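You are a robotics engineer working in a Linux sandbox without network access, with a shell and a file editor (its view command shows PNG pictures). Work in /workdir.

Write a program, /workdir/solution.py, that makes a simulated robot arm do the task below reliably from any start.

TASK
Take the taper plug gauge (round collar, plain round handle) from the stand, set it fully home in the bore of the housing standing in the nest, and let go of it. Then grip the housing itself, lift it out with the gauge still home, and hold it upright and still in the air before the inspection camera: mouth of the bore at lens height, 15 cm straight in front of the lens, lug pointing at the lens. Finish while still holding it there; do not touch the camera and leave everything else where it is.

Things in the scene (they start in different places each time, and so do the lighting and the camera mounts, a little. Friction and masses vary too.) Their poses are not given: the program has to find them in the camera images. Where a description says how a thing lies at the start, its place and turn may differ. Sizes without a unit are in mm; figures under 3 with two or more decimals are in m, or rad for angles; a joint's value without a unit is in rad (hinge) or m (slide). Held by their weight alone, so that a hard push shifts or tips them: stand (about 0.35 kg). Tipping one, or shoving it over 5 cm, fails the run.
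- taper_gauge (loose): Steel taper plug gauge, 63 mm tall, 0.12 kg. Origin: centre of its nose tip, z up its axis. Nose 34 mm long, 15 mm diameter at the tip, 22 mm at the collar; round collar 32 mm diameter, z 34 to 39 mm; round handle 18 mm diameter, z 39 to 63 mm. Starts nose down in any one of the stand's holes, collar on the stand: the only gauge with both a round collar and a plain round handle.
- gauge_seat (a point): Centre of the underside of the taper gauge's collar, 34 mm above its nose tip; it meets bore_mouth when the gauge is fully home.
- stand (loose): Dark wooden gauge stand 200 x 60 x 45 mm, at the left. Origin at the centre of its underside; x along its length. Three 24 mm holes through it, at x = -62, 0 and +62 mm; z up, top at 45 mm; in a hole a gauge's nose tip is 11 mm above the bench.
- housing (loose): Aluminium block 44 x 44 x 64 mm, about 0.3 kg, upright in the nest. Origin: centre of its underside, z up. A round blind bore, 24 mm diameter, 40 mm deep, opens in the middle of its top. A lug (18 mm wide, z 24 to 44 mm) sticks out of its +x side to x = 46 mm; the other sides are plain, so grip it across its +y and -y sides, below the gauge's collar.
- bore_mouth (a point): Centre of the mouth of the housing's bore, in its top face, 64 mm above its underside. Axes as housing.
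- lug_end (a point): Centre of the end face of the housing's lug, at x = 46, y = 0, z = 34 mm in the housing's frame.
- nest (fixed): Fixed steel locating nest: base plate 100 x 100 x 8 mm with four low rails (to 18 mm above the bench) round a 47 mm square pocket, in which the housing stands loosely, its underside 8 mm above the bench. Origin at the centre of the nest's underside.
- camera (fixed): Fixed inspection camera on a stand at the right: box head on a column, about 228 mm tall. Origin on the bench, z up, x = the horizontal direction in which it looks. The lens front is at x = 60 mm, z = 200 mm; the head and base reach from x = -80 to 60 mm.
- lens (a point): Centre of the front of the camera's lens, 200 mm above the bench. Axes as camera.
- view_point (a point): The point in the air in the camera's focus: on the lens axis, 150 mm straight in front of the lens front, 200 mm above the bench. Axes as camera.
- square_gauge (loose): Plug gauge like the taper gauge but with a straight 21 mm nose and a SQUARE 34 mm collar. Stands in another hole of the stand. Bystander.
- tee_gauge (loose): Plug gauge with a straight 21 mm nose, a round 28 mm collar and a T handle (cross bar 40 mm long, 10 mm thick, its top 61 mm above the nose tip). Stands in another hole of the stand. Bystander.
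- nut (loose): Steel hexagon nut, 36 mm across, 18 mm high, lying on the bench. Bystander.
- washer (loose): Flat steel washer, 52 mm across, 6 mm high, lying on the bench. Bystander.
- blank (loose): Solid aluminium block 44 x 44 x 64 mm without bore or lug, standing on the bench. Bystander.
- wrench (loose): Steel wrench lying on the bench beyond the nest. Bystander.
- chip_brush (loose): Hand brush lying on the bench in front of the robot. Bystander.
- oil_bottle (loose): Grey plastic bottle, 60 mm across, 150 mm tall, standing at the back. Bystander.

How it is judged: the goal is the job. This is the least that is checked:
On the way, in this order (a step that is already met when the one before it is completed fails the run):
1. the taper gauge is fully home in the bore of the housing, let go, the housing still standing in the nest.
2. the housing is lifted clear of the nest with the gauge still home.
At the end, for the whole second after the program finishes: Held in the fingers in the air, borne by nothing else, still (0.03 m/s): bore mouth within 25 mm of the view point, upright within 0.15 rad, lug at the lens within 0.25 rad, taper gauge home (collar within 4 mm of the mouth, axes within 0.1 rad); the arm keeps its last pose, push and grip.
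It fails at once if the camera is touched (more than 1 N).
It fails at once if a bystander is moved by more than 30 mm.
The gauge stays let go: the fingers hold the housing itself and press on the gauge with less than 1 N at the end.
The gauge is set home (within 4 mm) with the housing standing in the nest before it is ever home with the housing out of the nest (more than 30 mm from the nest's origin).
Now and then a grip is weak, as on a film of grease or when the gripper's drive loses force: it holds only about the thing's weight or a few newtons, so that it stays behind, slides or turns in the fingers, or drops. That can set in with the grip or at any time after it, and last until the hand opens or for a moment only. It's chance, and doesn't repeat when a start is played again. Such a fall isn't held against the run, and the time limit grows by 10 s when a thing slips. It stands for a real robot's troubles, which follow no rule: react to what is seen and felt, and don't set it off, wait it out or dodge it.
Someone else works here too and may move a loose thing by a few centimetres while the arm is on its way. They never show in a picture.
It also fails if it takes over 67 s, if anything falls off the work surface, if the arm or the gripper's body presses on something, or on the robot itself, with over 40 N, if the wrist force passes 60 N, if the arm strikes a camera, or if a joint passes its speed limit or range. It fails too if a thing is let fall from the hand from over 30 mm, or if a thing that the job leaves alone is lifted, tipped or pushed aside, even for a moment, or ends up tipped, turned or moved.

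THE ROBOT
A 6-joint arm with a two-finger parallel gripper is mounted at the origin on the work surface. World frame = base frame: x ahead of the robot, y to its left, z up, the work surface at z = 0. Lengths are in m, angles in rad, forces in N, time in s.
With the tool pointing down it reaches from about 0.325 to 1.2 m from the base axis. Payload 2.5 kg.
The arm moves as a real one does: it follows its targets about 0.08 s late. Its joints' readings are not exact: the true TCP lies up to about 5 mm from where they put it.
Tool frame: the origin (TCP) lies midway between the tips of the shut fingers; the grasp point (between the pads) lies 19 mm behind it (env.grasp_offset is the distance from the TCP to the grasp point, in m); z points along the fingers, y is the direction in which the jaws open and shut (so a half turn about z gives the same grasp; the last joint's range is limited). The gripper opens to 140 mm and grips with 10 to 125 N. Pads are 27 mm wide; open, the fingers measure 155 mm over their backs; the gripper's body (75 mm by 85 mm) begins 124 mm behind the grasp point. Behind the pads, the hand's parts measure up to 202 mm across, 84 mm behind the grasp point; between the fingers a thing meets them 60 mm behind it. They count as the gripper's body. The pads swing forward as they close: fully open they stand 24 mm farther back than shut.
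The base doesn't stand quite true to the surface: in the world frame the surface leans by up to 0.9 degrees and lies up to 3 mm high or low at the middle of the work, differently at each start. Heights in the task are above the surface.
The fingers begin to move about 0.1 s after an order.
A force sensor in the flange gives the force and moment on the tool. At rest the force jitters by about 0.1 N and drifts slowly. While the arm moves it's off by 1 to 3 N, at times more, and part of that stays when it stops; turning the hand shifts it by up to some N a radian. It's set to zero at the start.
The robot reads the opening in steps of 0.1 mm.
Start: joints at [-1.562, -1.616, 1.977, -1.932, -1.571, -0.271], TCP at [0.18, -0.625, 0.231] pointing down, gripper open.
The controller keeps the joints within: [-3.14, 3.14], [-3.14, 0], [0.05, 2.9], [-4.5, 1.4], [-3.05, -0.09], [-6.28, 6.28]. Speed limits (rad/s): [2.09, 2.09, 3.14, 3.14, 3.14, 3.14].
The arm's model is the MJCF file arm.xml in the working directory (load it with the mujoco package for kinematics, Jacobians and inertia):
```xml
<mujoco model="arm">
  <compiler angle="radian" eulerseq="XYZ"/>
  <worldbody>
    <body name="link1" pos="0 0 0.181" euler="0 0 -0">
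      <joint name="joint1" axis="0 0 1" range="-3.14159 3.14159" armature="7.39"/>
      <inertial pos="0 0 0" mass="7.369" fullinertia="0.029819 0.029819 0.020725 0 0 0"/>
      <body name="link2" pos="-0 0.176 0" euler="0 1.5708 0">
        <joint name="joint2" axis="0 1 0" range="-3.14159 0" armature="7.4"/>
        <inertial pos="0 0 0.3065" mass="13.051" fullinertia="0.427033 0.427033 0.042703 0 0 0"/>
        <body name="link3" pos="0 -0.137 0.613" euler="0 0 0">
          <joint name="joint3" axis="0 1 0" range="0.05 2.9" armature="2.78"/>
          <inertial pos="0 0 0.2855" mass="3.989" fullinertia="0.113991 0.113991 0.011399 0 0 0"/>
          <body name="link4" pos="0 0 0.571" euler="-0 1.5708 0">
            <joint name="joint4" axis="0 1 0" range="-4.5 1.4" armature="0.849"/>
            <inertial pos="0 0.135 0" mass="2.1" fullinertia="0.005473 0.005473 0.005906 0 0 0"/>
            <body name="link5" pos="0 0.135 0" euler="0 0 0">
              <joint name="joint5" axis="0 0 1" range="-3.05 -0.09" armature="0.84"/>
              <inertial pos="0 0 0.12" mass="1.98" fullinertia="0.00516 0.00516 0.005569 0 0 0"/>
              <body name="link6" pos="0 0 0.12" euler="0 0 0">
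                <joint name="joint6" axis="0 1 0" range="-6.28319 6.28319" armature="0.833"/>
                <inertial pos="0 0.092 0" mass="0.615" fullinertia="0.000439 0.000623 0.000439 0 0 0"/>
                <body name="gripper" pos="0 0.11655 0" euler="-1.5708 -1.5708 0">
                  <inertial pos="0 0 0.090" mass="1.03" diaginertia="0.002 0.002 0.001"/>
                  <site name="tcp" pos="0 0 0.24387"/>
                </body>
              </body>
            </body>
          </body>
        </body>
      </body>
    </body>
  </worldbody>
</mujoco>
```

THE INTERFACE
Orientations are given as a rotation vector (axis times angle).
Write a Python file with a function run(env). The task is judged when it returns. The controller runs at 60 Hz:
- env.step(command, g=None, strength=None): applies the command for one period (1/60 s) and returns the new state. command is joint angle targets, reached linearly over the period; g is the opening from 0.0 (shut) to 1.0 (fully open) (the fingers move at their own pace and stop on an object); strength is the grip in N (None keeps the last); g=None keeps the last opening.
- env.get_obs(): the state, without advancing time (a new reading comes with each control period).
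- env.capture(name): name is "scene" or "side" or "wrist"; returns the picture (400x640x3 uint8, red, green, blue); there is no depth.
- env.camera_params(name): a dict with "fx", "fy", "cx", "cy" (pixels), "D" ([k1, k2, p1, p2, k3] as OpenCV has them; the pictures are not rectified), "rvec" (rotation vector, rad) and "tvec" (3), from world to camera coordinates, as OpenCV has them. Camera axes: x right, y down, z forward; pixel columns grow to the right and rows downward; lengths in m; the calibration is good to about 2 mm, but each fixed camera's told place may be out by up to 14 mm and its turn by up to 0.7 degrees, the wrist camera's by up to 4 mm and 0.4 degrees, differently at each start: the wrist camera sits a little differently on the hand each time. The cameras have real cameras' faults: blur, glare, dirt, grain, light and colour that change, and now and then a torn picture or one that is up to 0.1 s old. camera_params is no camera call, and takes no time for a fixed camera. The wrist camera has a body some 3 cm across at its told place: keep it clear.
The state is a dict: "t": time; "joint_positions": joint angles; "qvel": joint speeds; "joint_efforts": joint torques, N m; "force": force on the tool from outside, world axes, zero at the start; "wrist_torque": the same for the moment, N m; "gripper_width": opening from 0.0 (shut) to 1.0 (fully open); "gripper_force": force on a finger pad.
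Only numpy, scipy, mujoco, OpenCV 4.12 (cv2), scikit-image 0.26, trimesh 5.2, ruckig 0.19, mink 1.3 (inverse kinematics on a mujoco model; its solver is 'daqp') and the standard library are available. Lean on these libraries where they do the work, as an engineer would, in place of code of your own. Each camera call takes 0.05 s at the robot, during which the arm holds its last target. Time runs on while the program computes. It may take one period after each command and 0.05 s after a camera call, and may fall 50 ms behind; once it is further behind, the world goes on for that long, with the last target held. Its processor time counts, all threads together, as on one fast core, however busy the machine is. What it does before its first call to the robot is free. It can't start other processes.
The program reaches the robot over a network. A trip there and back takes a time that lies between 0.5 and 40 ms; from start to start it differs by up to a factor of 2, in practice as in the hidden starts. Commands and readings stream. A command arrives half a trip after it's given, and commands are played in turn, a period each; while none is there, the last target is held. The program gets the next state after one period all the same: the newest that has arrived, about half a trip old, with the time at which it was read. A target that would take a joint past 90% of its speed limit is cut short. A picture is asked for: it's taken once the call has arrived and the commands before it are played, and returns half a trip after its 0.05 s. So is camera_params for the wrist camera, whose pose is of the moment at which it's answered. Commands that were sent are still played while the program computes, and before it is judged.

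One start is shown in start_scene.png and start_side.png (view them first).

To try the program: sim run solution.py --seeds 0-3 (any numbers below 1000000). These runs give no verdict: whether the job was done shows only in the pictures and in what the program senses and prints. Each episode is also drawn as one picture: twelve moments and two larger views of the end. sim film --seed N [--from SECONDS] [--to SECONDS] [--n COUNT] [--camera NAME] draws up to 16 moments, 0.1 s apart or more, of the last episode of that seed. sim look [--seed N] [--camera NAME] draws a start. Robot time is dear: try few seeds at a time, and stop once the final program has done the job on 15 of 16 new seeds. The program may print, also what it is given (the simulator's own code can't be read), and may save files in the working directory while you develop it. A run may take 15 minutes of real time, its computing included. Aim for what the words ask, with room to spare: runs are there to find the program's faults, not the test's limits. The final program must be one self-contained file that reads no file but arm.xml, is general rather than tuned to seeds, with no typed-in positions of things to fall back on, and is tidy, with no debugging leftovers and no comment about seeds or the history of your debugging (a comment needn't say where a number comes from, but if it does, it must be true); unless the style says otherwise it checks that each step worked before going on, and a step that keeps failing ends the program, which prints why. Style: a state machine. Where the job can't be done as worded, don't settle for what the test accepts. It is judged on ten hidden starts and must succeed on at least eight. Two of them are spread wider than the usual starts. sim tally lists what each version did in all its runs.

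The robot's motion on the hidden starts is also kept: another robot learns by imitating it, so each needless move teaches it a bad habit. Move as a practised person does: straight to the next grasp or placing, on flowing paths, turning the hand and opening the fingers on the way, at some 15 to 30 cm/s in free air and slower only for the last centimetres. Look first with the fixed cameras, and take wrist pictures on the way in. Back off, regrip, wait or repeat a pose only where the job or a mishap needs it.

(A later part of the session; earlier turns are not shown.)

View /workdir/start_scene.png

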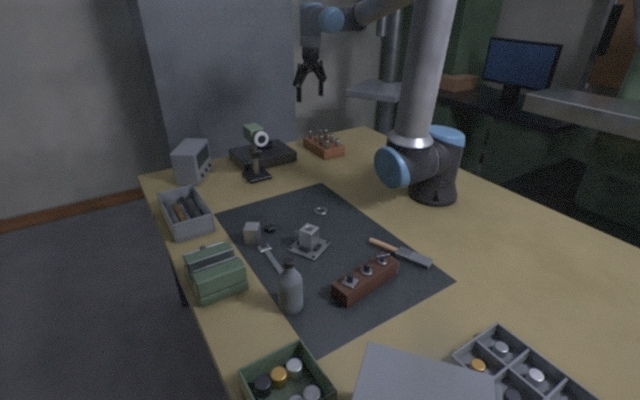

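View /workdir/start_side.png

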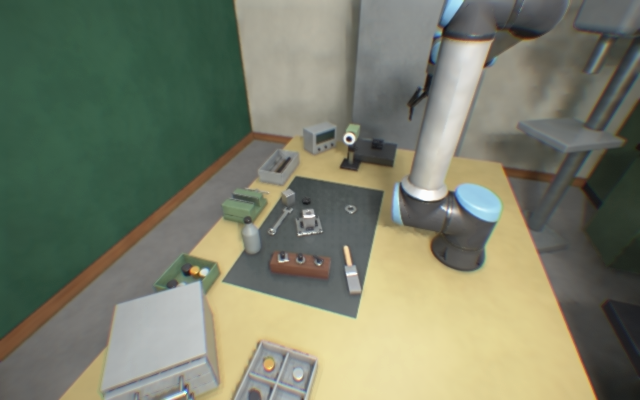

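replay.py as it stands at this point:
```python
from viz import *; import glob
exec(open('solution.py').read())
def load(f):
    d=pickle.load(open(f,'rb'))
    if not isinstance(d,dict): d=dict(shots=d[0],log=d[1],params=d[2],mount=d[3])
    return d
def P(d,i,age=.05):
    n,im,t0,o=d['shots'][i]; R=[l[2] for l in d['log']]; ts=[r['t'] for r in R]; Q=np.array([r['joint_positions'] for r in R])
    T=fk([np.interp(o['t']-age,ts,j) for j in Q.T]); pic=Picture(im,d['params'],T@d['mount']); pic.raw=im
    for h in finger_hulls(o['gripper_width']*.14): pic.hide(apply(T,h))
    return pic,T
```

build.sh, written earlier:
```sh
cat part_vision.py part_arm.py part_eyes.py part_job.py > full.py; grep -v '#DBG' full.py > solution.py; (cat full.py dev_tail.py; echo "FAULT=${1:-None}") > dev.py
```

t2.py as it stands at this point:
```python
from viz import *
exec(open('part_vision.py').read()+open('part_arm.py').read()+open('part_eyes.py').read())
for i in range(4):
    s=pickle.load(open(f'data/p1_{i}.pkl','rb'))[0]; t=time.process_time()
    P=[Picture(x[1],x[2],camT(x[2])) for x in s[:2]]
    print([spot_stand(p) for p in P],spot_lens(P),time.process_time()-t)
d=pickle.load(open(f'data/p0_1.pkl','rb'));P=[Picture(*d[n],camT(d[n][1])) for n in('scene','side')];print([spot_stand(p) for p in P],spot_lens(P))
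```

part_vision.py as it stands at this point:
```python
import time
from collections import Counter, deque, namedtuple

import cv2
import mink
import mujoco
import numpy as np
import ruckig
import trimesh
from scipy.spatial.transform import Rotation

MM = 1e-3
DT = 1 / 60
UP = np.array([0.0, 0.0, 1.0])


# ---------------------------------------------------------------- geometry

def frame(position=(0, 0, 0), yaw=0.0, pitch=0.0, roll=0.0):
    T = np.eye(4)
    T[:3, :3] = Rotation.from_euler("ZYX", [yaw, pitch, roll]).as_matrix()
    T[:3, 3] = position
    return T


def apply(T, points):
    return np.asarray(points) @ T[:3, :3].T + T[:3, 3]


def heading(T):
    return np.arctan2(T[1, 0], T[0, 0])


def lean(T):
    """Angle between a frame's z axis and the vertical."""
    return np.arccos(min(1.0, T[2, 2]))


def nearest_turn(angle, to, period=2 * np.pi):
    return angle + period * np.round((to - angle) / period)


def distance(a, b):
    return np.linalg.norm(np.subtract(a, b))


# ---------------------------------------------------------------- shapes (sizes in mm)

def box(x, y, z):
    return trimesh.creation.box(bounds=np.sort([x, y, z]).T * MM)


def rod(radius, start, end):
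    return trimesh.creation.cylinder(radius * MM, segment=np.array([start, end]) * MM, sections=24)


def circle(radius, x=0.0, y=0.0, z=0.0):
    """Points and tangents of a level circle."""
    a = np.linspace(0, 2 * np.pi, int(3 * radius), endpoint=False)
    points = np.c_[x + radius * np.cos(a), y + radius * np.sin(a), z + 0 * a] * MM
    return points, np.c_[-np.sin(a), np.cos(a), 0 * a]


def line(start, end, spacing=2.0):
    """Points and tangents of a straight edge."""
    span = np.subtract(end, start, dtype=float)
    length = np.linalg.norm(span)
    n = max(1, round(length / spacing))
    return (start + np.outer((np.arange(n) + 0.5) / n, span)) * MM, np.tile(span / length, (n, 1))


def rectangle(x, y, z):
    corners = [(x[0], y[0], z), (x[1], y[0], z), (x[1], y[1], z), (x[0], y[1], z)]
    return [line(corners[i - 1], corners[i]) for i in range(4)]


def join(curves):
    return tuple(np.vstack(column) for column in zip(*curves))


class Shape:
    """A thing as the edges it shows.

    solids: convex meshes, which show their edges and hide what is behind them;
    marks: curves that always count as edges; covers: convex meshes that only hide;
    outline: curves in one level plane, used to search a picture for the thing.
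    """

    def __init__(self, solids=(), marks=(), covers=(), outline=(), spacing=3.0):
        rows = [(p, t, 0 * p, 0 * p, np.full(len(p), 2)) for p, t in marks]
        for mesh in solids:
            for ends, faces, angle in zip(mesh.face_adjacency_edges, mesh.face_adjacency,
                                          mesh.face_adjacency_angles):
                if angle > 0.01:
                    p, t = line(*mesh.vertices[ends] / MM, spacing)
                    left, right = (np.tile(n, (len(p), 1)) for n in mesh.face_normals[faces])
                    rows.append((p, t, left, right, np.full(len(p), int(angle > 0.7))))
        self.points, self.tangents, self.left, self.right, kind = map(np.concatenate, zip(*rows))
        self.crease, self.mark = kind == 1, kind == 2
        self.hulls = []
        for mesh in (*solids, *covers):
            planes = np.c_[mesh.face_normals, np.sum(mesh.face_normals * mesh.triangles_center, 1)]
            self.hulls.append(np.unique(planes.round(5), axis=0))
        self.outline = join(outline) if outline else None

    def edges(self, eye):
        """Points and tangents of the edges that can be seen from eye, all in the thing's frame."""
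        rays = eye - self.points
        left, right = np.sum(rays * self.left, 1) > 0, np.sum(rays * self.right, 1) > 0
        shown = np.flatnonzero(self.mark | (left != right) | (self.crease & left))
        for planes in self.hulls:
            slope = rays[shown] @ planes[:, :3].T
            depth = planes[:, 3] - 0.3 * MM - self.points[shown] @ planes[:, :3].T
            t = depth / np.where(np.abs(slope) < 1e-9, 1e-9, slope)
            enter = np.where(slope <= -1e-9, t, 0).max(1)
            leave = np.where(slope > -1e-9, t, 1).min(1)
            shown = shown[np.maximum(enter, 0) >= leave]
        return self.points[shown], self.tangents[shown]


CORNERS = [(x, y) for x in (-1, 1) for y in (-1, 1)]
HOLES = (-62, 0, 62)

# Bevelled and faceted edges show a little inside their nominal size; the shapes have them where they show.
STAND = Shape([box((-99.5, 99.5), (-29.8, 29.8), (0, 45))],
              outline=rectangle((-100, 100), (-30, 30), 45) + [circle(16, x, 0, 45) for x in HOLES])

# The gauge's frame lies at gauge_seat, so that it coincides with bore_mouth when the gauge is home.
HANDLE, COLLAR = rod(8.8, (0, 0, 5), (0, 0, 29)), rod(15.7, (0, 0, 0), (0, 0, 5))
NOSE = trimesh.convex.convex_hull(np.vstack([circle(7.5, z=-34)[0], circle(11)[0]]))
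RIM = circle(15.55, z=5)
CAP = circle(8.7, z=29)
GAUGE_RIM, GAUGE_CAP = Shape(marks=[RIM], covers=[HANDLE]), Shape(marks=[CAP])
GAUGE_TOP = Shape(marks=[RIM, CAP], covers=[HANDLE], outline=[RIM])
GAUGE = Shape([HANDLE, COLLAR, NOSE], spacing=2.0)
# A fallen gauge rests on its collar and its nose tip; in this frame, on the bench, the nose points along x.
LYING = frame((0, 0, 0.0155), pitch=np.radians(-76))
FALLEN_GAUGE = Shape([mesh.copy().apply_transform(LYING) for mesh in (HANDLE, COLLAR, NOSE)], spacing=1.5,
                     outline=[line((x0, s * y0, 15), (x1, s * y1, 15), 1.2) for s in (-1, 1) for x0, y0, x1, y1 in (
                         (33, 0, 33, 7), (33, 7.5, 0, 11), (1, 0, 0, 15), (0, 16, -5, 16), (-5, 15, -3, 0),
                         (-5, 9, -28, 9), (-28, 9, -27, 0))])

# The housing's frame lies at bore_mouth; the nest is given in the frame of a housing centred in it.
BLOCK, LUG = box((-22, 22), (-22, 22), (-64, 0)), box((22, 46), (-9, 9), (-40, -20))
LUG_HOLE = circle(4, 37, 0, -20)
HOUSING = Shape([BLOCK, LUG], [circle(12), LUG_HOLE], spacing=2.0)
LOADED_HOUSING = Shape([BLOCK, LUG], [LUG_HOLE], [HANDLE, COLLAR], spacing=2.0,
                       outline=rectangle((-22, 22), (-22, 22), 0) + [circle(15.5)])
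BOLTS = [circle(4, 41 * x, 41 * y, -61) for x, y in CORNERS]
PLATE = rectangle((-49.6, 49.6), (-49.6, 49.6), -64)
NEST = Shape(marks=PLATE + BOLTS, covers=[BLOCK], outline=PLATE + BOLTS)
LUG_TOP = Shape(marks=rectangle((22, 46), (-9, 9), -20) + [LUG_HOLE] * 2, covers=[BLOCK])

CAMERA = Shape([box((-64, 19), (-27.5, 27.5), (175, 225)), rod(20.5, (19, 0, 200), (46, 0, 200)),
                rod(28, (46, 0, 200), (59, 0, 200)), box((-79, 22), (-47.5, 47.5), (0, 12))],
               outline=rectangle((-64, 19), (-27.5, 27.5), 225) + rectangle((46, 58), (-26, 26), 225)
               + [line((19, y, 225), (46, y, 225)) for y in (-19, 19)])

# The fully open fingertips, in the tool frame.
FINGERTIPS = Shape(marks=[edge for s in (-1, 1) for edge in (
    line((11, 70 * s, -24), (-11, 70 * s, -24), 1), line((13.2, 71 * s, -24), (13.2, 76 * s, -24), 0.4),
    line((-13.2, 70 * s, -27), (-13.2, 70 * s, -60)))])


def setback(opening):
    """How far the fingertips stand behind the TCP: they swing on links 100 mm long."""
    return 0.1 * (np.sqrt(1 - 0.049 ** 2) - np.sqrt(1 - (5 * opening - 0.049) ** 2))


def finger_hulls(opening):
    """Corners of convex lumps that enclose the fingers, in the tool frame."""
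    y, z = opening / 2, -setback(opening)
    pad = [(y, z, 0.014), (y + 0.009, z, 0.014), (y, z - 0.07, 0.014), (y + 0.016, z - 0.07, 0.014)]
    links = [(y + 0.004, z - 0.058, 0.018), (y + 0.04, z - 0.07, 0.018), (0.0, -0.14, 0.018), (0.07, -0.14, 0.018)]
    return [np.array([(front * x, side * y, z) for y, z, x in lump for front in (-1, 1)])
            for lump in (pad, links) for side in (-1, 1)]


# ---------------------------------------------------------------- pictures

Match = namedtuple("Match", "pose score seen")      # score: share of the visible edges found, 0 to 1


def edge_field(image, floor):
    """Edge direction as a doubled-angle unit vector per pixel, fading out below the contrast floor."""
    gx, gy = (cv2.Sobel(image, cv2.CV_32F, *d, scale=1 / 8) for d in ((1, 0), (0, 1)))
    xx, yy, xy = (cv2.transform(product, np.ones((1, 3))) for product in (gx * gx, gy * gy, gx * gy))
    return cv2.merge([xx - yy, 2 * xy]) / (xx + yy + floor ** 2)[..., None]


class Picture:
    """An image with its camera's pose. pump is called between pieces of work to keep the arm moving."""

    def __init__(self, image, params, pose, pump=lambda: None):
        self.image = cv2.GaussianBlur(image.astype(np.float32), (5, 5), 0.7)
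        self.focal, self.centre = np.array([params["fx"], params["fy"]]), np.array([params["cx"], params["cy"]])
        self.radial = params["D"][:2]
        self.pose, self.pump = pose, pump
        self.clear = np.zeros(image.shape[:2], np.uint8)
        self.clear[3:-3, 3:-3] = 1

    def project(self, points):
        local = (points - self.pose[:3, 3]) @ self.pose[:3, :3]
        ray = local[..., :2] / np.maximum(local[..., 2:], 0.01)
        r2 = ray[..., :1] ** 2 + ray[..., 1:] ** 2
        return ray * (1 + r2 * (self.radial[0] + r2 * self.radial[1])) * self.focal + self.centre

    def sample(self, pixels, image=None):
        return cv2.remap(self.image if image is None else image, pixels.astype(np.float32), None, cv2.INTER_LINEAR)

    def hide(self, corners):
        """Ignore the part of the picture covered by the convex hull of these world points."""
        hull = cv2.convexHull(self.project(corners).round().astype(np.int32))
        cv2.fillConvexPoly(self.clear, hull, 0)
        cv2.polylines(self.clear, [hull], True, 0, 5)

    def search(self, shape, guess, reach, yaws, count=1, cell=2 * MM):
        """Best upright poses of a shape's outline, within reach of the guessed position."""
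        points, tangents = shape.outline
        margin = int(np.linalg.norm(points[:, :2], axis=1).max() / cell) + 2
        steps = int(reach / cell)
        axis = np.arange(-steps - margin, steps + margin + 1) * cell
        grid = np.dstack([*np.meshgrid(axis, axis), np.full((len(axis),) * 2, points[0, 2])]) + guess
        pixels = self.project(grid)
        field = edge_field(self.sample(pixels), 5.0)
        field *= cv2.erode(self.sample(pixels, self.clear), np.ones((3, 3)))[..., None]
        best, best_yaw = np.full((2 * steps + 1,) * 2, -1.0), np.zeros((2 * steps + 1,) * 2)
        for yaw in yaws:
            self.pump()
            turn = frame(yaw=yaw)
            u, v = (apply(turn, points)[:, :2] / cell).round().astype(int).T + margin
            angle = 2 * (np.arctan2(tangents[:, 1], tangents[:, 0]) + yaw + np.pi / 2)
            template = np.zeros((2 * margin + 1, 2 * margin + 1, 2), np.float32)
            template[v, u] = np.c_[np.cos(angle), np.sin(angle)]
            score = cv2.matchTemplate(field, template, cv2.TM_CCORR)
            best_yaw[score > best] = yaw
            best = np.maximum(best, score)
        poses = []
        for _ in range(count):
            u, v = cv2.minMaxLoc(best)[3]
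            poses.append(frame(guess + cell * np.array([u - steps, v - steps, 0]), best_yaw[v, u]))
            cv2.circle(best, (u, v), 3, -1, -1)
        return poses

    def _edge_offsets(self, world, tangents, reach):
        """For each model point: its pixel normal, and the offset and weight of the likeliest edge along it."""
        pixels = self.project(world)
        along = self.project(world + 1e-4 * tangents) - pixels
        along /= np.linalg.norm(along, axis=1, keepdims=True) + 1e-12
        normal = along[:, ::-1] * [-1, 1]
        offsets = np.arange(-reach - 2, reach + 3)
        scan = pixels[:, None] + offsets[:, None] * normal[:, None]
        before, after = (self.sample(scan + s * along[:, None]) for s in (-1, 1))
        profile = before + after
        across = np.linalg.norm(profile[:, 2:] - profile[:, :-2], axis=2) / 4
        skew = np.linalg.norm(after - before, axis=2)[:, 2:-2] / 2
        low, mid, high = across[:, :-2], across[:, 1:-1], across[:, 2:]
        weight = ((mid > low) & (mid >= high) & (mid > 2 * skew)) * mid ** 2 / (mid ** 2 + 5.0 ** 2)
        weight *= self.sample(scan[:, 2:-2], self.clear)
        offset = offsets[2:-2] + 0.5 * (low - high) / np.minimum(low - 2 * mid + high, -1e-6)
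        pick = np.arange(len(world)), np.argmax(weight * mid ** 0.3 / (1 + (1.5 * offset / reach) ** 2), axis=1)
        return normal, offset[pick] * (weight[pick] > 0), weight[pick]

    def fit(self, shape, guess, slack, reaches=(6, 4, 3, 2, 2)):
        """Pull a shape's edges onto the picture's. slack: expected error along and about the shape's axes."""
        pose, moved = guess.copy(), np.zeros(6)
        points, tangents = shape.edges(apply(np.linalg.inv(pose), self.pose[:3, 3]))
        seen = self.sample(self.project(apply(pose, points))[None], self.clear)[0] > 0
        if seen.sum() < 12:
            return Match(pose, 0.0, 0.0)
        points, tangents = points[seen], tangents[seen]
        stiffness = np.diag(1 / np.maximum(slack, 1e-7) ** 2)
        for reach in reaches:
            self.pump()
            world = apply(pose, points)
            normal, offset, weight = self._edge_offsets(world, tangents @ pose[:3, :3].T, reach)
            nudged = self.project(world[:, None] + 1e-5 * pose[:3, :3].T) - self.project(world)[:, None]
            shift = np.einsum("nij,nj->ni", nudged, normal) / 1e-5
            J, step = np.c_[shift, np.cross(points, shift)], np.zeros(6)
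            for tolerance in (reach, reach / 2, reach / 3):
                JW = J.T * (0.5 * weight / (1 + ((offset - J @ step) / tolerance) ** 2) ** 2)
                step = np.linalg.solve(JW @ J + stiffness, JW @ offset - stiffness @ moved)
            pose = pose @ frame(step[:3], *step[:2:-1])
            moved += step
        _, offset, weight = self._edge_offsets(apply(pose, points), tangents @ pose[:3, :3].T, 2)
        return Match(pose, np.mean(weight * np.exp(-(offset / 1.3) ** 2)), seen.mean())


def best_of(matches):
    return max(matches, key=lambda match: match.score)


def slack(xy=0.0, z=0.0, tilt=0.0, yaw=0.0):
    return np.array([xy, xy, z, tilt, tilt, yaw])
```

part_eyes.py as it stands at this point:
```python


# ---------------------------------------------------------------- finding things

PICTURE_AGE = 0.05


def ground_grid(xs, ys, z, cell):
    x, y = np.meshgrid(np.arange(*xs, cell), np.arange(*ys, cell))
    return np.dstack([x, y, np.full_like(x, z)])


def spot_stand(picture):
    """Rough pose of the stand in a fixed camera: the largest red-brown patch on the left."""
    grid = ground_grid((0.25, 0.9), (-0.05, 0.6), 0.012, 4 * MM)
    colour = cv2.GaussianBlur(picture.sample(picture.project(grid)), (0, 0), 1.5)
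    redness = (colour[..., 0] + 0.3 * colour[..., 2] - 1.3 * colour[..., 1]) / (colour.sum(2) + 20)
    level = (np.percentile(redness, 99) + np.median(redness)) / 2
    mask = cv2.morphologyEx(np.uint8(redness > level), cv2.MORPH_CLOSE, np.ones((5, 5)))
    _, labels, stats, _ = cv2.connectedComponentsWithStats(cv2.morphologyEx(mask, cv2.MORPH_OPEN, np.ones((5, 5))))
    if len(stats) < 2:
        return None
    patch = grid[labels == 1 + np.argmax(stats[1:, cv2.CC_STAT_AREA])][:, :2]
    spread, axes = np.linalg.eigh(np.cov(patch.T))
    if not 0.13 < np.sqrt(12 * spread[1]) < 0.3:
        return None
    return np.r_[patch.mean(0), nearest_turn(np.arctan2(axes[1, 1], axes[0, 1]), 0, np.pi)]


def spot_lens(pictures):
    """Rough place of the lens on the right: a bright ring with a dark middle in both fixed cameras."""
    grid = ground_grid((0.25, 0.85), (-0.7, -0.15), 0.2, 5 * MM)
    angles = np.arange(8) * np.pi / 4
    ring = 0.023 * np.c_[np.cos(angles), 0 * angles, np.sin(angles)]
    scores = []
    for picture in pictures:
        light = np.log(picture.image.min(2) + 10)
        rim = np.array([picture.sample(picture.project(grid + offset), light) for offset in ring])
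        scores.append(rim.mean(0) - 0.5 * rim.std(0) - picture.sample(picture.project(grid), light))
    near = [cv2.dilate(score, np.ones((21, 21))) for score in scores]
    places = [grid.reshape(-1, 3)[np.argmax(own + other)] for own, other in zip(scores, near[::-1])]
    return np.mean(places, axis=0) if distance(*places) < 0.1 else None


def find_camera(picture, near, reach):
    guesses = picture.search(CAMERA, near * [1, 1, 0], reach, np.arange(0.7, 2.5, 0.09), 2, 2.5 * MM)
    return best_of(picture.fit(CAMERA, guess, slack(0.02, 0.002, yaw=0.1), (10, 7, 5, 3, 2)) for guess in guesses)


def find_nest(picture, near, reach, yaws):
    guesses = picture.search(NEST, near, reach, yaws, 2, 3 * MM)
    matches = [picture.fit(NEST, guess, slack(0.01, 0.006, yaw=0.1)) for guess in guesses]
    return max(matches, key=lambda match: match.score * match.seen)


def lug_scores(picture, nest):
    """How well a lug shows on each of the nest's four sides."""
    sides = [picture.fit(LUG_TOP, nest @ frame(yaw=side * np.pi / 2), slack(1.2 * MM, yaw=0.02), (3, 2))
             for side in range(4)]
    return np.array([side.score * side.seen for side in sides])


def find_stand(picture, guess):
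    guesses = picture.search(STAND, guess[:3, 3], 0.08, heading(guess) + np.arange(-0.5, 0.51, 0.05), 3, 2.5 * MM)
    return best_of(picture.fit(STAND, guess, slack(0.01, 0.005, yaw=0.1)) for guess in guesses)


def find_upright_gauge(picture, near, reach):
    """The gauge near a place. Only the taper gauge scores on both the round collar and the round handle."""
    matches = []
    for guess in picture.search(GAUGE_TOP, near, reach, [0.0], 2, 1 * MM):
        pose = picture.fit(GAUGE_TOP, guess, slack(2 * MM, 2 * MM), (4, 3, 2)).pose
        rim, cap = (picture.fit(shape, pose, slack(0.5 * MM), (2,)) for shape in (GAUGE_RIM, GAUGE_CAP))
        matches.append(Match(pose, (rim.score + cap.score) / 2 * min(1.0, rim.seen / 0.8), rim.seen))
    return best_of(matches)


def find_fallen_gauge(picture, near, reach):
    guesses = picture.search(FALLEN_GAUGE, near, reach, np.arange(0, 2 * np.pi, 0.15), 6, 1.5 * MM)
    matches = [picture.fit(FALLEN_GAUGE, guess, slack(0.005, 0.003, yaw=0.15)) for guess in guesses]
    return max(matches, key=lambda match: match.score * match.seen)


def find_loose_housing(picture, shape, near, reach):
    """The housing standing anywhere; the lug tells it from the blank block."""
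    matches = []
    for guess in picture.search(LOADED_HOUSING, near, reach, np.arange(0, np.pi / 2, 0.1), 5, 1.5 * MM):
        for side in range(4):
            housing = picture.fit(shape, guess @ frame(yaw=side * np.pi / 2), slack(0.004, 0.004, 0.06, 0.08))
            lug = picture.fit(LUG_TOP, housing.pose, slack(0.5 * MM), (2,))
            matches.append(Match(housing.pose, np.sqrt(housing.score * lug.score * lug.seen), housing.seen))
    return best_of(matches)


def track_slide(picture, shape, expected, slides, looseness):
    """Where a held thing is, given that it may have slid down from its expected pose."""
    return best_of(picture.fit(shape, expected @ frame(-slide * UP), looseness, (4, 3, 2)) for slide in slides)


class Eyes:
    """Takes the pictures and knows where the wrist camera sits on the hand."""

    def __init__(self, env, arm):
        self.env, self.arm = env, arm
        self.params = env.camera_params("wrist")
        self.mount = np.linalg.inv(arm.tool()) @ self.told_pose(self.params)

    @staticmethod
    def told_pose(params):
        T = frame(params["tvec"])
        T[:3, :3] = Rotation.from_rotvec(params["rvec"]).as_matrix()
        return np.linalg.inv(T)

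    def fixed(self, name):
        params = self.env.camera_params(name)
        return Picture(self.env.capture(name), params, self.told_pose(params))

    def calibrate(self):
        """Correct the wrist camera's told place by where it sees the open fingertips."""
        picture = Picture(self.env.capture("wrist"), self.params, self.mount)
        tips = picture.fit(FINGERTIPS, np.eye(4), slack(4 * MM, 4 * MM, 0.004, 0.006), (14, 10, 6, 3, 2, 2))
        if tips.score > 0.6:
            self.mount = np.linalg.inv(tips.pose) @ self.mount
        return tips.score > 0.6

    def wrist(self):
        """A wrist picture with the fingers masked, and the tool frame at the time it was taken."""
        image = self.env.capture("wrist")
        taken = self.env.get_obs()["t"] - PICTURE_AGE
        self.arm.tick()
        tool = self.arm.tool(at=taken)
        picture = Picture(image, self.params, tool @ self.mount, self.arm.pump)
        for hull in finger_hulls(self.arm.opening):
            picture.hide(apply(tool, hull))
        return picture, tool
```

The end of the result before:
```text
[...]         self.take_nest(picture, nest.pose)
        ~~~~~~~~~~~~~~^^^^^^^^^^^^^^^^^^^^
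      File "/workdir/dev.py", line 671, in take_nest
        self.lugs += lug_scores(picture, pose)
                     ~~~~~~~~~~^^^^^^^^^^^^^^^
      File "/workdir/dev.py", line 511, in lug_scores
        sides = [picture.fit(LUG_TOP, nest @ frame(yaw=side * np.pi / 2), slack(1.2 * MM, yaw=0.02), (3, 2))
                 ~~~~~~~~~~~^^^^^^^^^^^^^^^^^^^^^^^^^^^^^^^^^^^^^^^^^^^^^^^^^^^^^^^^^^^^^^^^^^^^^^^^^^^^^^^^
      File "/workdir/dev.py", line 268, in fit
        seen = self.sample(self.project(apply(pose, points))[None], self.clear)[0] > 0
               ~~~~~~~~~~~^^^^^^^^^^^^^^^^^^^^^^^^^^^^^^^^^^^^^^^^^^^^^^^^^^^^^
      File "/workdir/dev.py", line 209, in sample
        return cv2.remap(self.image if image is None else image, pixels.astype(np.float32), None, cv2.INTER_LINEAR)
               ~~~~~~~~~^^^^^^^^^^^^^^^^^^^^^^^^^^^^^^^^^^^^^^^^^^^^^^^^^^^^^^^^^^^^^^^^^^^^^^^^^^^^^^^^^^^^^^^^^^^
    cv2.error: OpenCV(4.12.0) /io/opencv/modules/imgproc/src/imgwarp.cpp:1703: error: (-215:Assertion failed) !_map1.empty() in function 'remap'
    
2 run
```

```bash
cd /workdir; python - <<'E'
from replay import *
a=load('data/r_3794.pkl'); b=load('data/r_3394.pkl'); print(len(a['shots']),len(b['shots']))
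save('t.png',sheet([a['shots'][k][1] for k in (9,11,12)]+[b['shots'][k][1] for k in (9,10,11)],3))
E
```

View /workdir/t.png

```text
14 12
```

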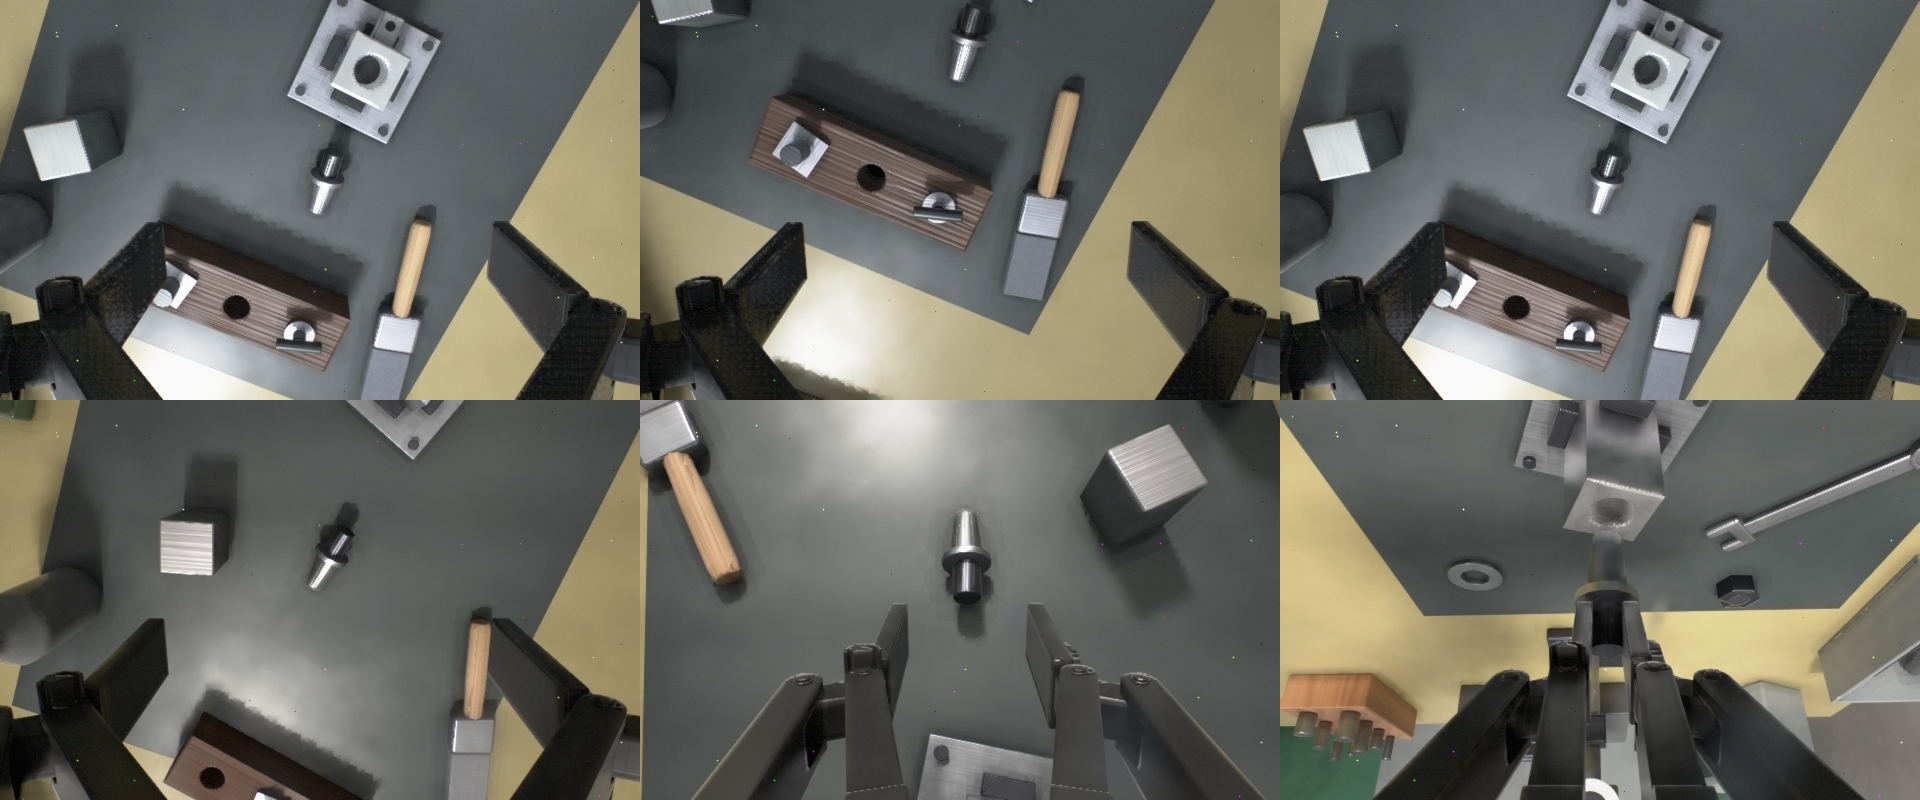

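```bash
cd /workdir; python - <<'E'
s=open('part_vision.py').read()
s=s.replace('''        seen = self.sample(self.project(apply(pose, points))[None], self.clear)[0] > 0
        if seen.sum() < 12:
''','''        seen = self.sample(self.project(apply(pose, points))[None], self.clear)[0] > 0 if len(points) else []
        if np.sum(seen) < 12:
''')
open('part_vision.py','w').write(s)
E
sh build.sh; cat > t8.py <<'E'
from replay import *
ims=[]
for f,k,g in [('3794',9,(.49,.146,1.76)),('3794',11,(.49,.146,1.76)),('3394',9,(.517,.1215,1.43)),('3394',10,(.517,.1215,1.43))]:
    d=load(f'data/r_{f}.pkl'); pic,T=P(d,k)
    ms=[pic.fit(FALLEN_GAUGE,frame((g[0]+dx,g[1]+dy,-.003),g[2]),slack(.005,.003,yaw=.15)) for dx in(-.003,0,.003) for dy in np.arange(-.012,.013,.003)]
    m=best_of(ms); print(m.pose[:3,3],heading(m.pose),m.score); ims.append(overlay(pic.raw,pic,[(FALLEN_GAUGE,m.pose)],5,size=(480,600)))
    for c in pic.search(FALLEN_GAUGE,apply(T,[-.03,0,0])*[1,1,0],.22,np.arange(0,6.28,.15),6,.0015): print('   ',c[:3,3],round(heading(c),2),round(pic.fit(FALLEN_GAUGE,c,slack(.005,.003,yaw=.15)).score,2))
save('t.png',sheet(ims,4))
E
python t8.py
```

View /workdir/t.png

```text
[ 0.4866  0.1428 -0.003 ] 1.6564004299369697 0.38190755253766895
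    [0.4808 0.1444 0.    ] 1.65 0.27
    [0.4898 0.1444 0.    ] 1.8 0.26
    [0.5243 0.2929 0.    ] 0.0 0.24
    [0.4853 0.1429 0.    ] 1.65 0.37
    [0.3638 0.2749 0.    ] -1.33 0.26
    [0.3518 0.2374 0.    ] 1.8 0.2
[ 0.4857  0.1374 -0.0031] 1.7482735868824175 0.37090842518448497
    [0.4884 0.1444 0.    ] 1.8 0.28
    [0.4824 0.1414 0.    ] 1.5 0.22
    [0.3639 0.2749 0.    ] -1.33 0.32
    [0.5934 0.2764 0.    ] 3.0 0.39
    [0.3399 0.2584 0.    ] 0.3 0.4
    [0.3459 0.2704 0.    ] -1.33 0.29
[ 0.5154  0.1187 -0.004 ] 1.4138276846471542 0.44392390080803923
    [0.516  0.1181 0.    ] 1.35 0.43
    [0.5115 0.1211 0.    ] 1.35 0.21
    [0.522  0.1181 0.    ] 1.5 0.25
    [0.6555 0.1706 0.    ] -2.83 0.35
    [0.582  0.2906 0.    ] 2.85 0.15
    [0.657  0.1316 0.    ] -1.33 0.29
[ 0.5171  0.1215 -0.0051] 1.4270436181224049 0.641434164809322
    [0.5224 0.1229 0.    ] 1.5 0.22
    [0.5149 0.1244 0.    ] 1.35 0.18
    [0.3334 0.2294 0.    ] 1.8 0.17
    [0.5164 0.0929 0.    ] -1.78 0.26
    [0.5104 0.1229 0.    ] 1.65 0.26
    [0.5119 0.0944 0.    ] -1.48 0.24
```

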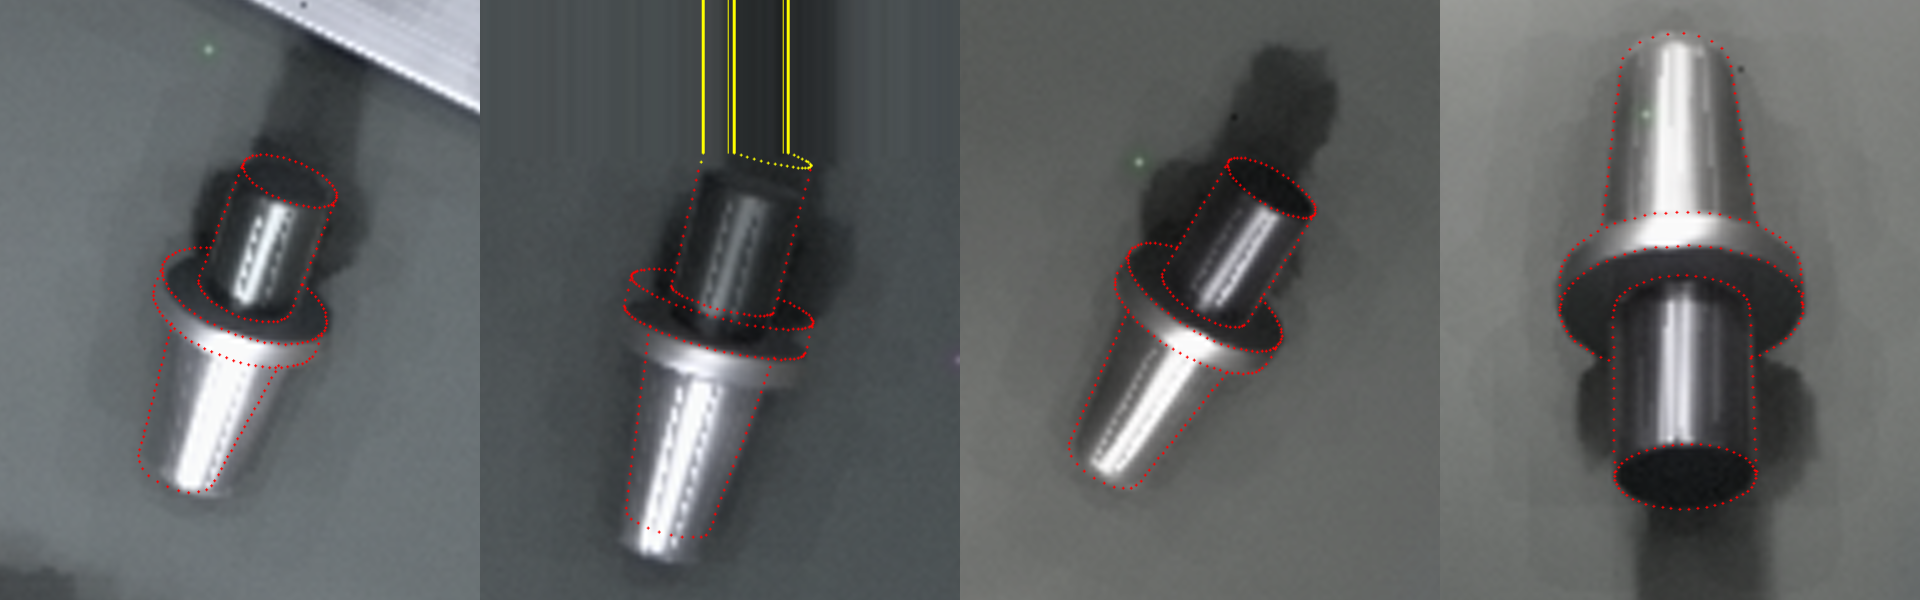

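```bash
cd /workdir; python - <<'E'
s=open('part_vision.py').read()
s=s.replace('''
# The housing's frame lies''','''# Its round flanks give faint edges, so it is also known by its shading: rows of x, y, z and brightness.
FALLEN_SHADING = np.array(
    [(x, y, 26 - 0.35 * x, 1) for x in range(5, 34, 3) for y in (-3, 0, 3)]
    + [(1.5, y, 31, 1) for y in range(-6, 7, 3)] + [(-5, s * y, 18, -1) for y in (11, 13) for s in (-1, 1)] * 2
    + [(x, y, 21.5 - 0.25 * x, -1) for x in range(-26, -5, 3) for y in (-7, -5, 5, 7)]
    + [(x, s * (14 - 0.1 * x), 15 - 0.25 * x, 0) for x in range(4, 40, 3) for s in (-1, 1)]
    + [(38, y, 7, 0) for y in range(-8, 9, 4)] + [(x, s * 20, 16, -0.2) for x in range(-28, 3, 4) for s in (-1, 1)])

# The housing's frame lies''',1)
open('part_vision.py','w').write(s)
s=open('part_eyes.py').read()
a=s.index("def find_fallen_gauge"); b=s.index("def find_loose_housing")
s=s[:a]+'''def match_shading(picture, guess):
    """The pose near a guess, either way round, at which the fallen gauge's shading fits the picture best."""
    picture.pump()
    steps = np.arange(-6, 7, 1.5) * MM
    shifts = ground_grid(steps, steps, 0.0).reshape(-1, 1, 3)
    expected = FALLEN_SHADING[:, 3] - FALLEN_SHADING[:, 3].mean()
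    matches = []
    for turn in np.add.outer((0, np.pi), np.arange(-0.18, 0.19, 0.06)).flat:
        pose = guess @ frame(yaw=turn)
        light = np.log(picture.sample(picture.project(apply(pose, FALLEN_SHADING[:, :3] * MM) + shifts)).sum(2) + 30)
        correlation = light @ expected / len(expected) / expected.std() / np.hypot(light.std(1), 0.08)
        matches.append(Match(frame(shifts[correlation.argmax(), 0]) @ pose, correlation.max(), 1.0))
    return best_of(matches)


def find_fallen_gauge(picture, near, reach):
    guesses = picture.search(FALLEN_GAUGE, near, reach, np.arange(0, 2 * np.pi, 0.15), 16, 1.5 * MM)
    shaded = sorted((match_shading(picture, guess) for guess in guesses), key=lambda match: -match.score)
    matches = []
    for match in shaded[:4]:
        edges = picture.fit(FALLEN_GAUGE, match.pose, slack(0.002, 0.002, yaw=0.04), (3, 2, 2))
        matches.append(Match(edges.pose, (match.score + edges.score) / 2 * edges.seen, edges.seen))
    return best_of(matches)


'''+s[b:]
s=s.replace('''def ground_grid(xs, ys, z, cell):
    x, y = np.meshgrid(np.arange(*xs, cell), np.arange(*ys, cell))''','''def ground_grid(xs, ys, z):
    x, y = np.meshgrid(xs, ys)''')
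s=s.replace("ground_grid((0.25, 0.9), (-0.05, 0.6), 0.012, 4 * MM)","ground_grid(np.arange(0.25, 0.9, 4 * MM), np.arange(-0.05, 0.62, 4 * MM), 0.012)")
s=s.replace("ground_grid((0.25, 0.85), (-0.7, -0.15), 0.2, 5 * MM)","ground_grid(np.arange(0.25, 0.85, 5 * MM), np.arange(-0.7, -0.12, 5 * MM), 0.2)")
open('part_eyes.py','w').write(s)
E
sh build.sh; cat > t8.py <<'E'
from replay import *
ims=[]
for f,k in [('3794',9),('3794',11),('3394',9),('3394',10),('3794',10),('3794',5),('3394',5),('3394',6),('8312',5),('8312',6),('2742',5),('2742',6)]:
    d=load(f'data/r_{f}.pkl'); pic,T=P(d,k); t=time.process_time()
    m=find_fallen_gauge(pic,apply(T,[-.03,0,0])*[1,1,0]-.003*UP,.22); print(f,k,m.pose[:3,3],heading(m.pose),m.score,time.process_time()-t); ims.append(overlay(pic.raw,pic,[(FALLEN_GAUGE,m.pose)],4,size=(320,440)))
save('t.png',sheet(ims,6))
E
python t8.py
```

View /workdir/t.png

```text
3794 9 [ 0.4855  0.143  -0.0035] 1.715064734154641 0.6866125792686175 1.024111111
3794 11 [ 0.4851  0.1423 -0.0035] 1.7270501522340314 0.6586388022750178 0.936486414
3394 9 [ 0.5155  0.1186 -0.0035] 1.4133934372947605 0.6833664917472715 0.9268684749999996
3394 10 [ 0.5171  0.1212 -0.0043] 1.4278131371755585 0.7720058939494618 0.9625436970000001
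3794 10 [ 0.486   0.144  -0.0032] 1.7265467215397385 0.6757081810205546 0.9320388189999997
3794 5 [ 0.5243  0.0719 -0.0028] 1.5493627945997719 0.4795172257051939 1.1964045480000003
3394 5 [ 0.3619  0.1341 -0.0019] 1.9859976205374168 0.5037341816947493 1.095982308
3394 6 [ 0.5214  0.5424 -0.0035] 1.5120014109707154 0.5095166023709109 1.1710004319999996
8312 5 [ 0.5062 -0.1375 -0.0032] 2.356547848758483 0.4984137465440478 1.2146006730000014
8312 6 [ 0.6317  0.1793 -0.0036] 1.0040650785773826 0.5307462520409503 1.2237063960000008
2742 5 [ 0.5395 -0.0795 -0.0028] -1.6427152849416415 0.48831802148007714 1.2303631839999998
2742 6 [ 0.4102  0.4168 -0.0028] 2.703613769228838 0.4108540446923057 1.0907205419999997
```

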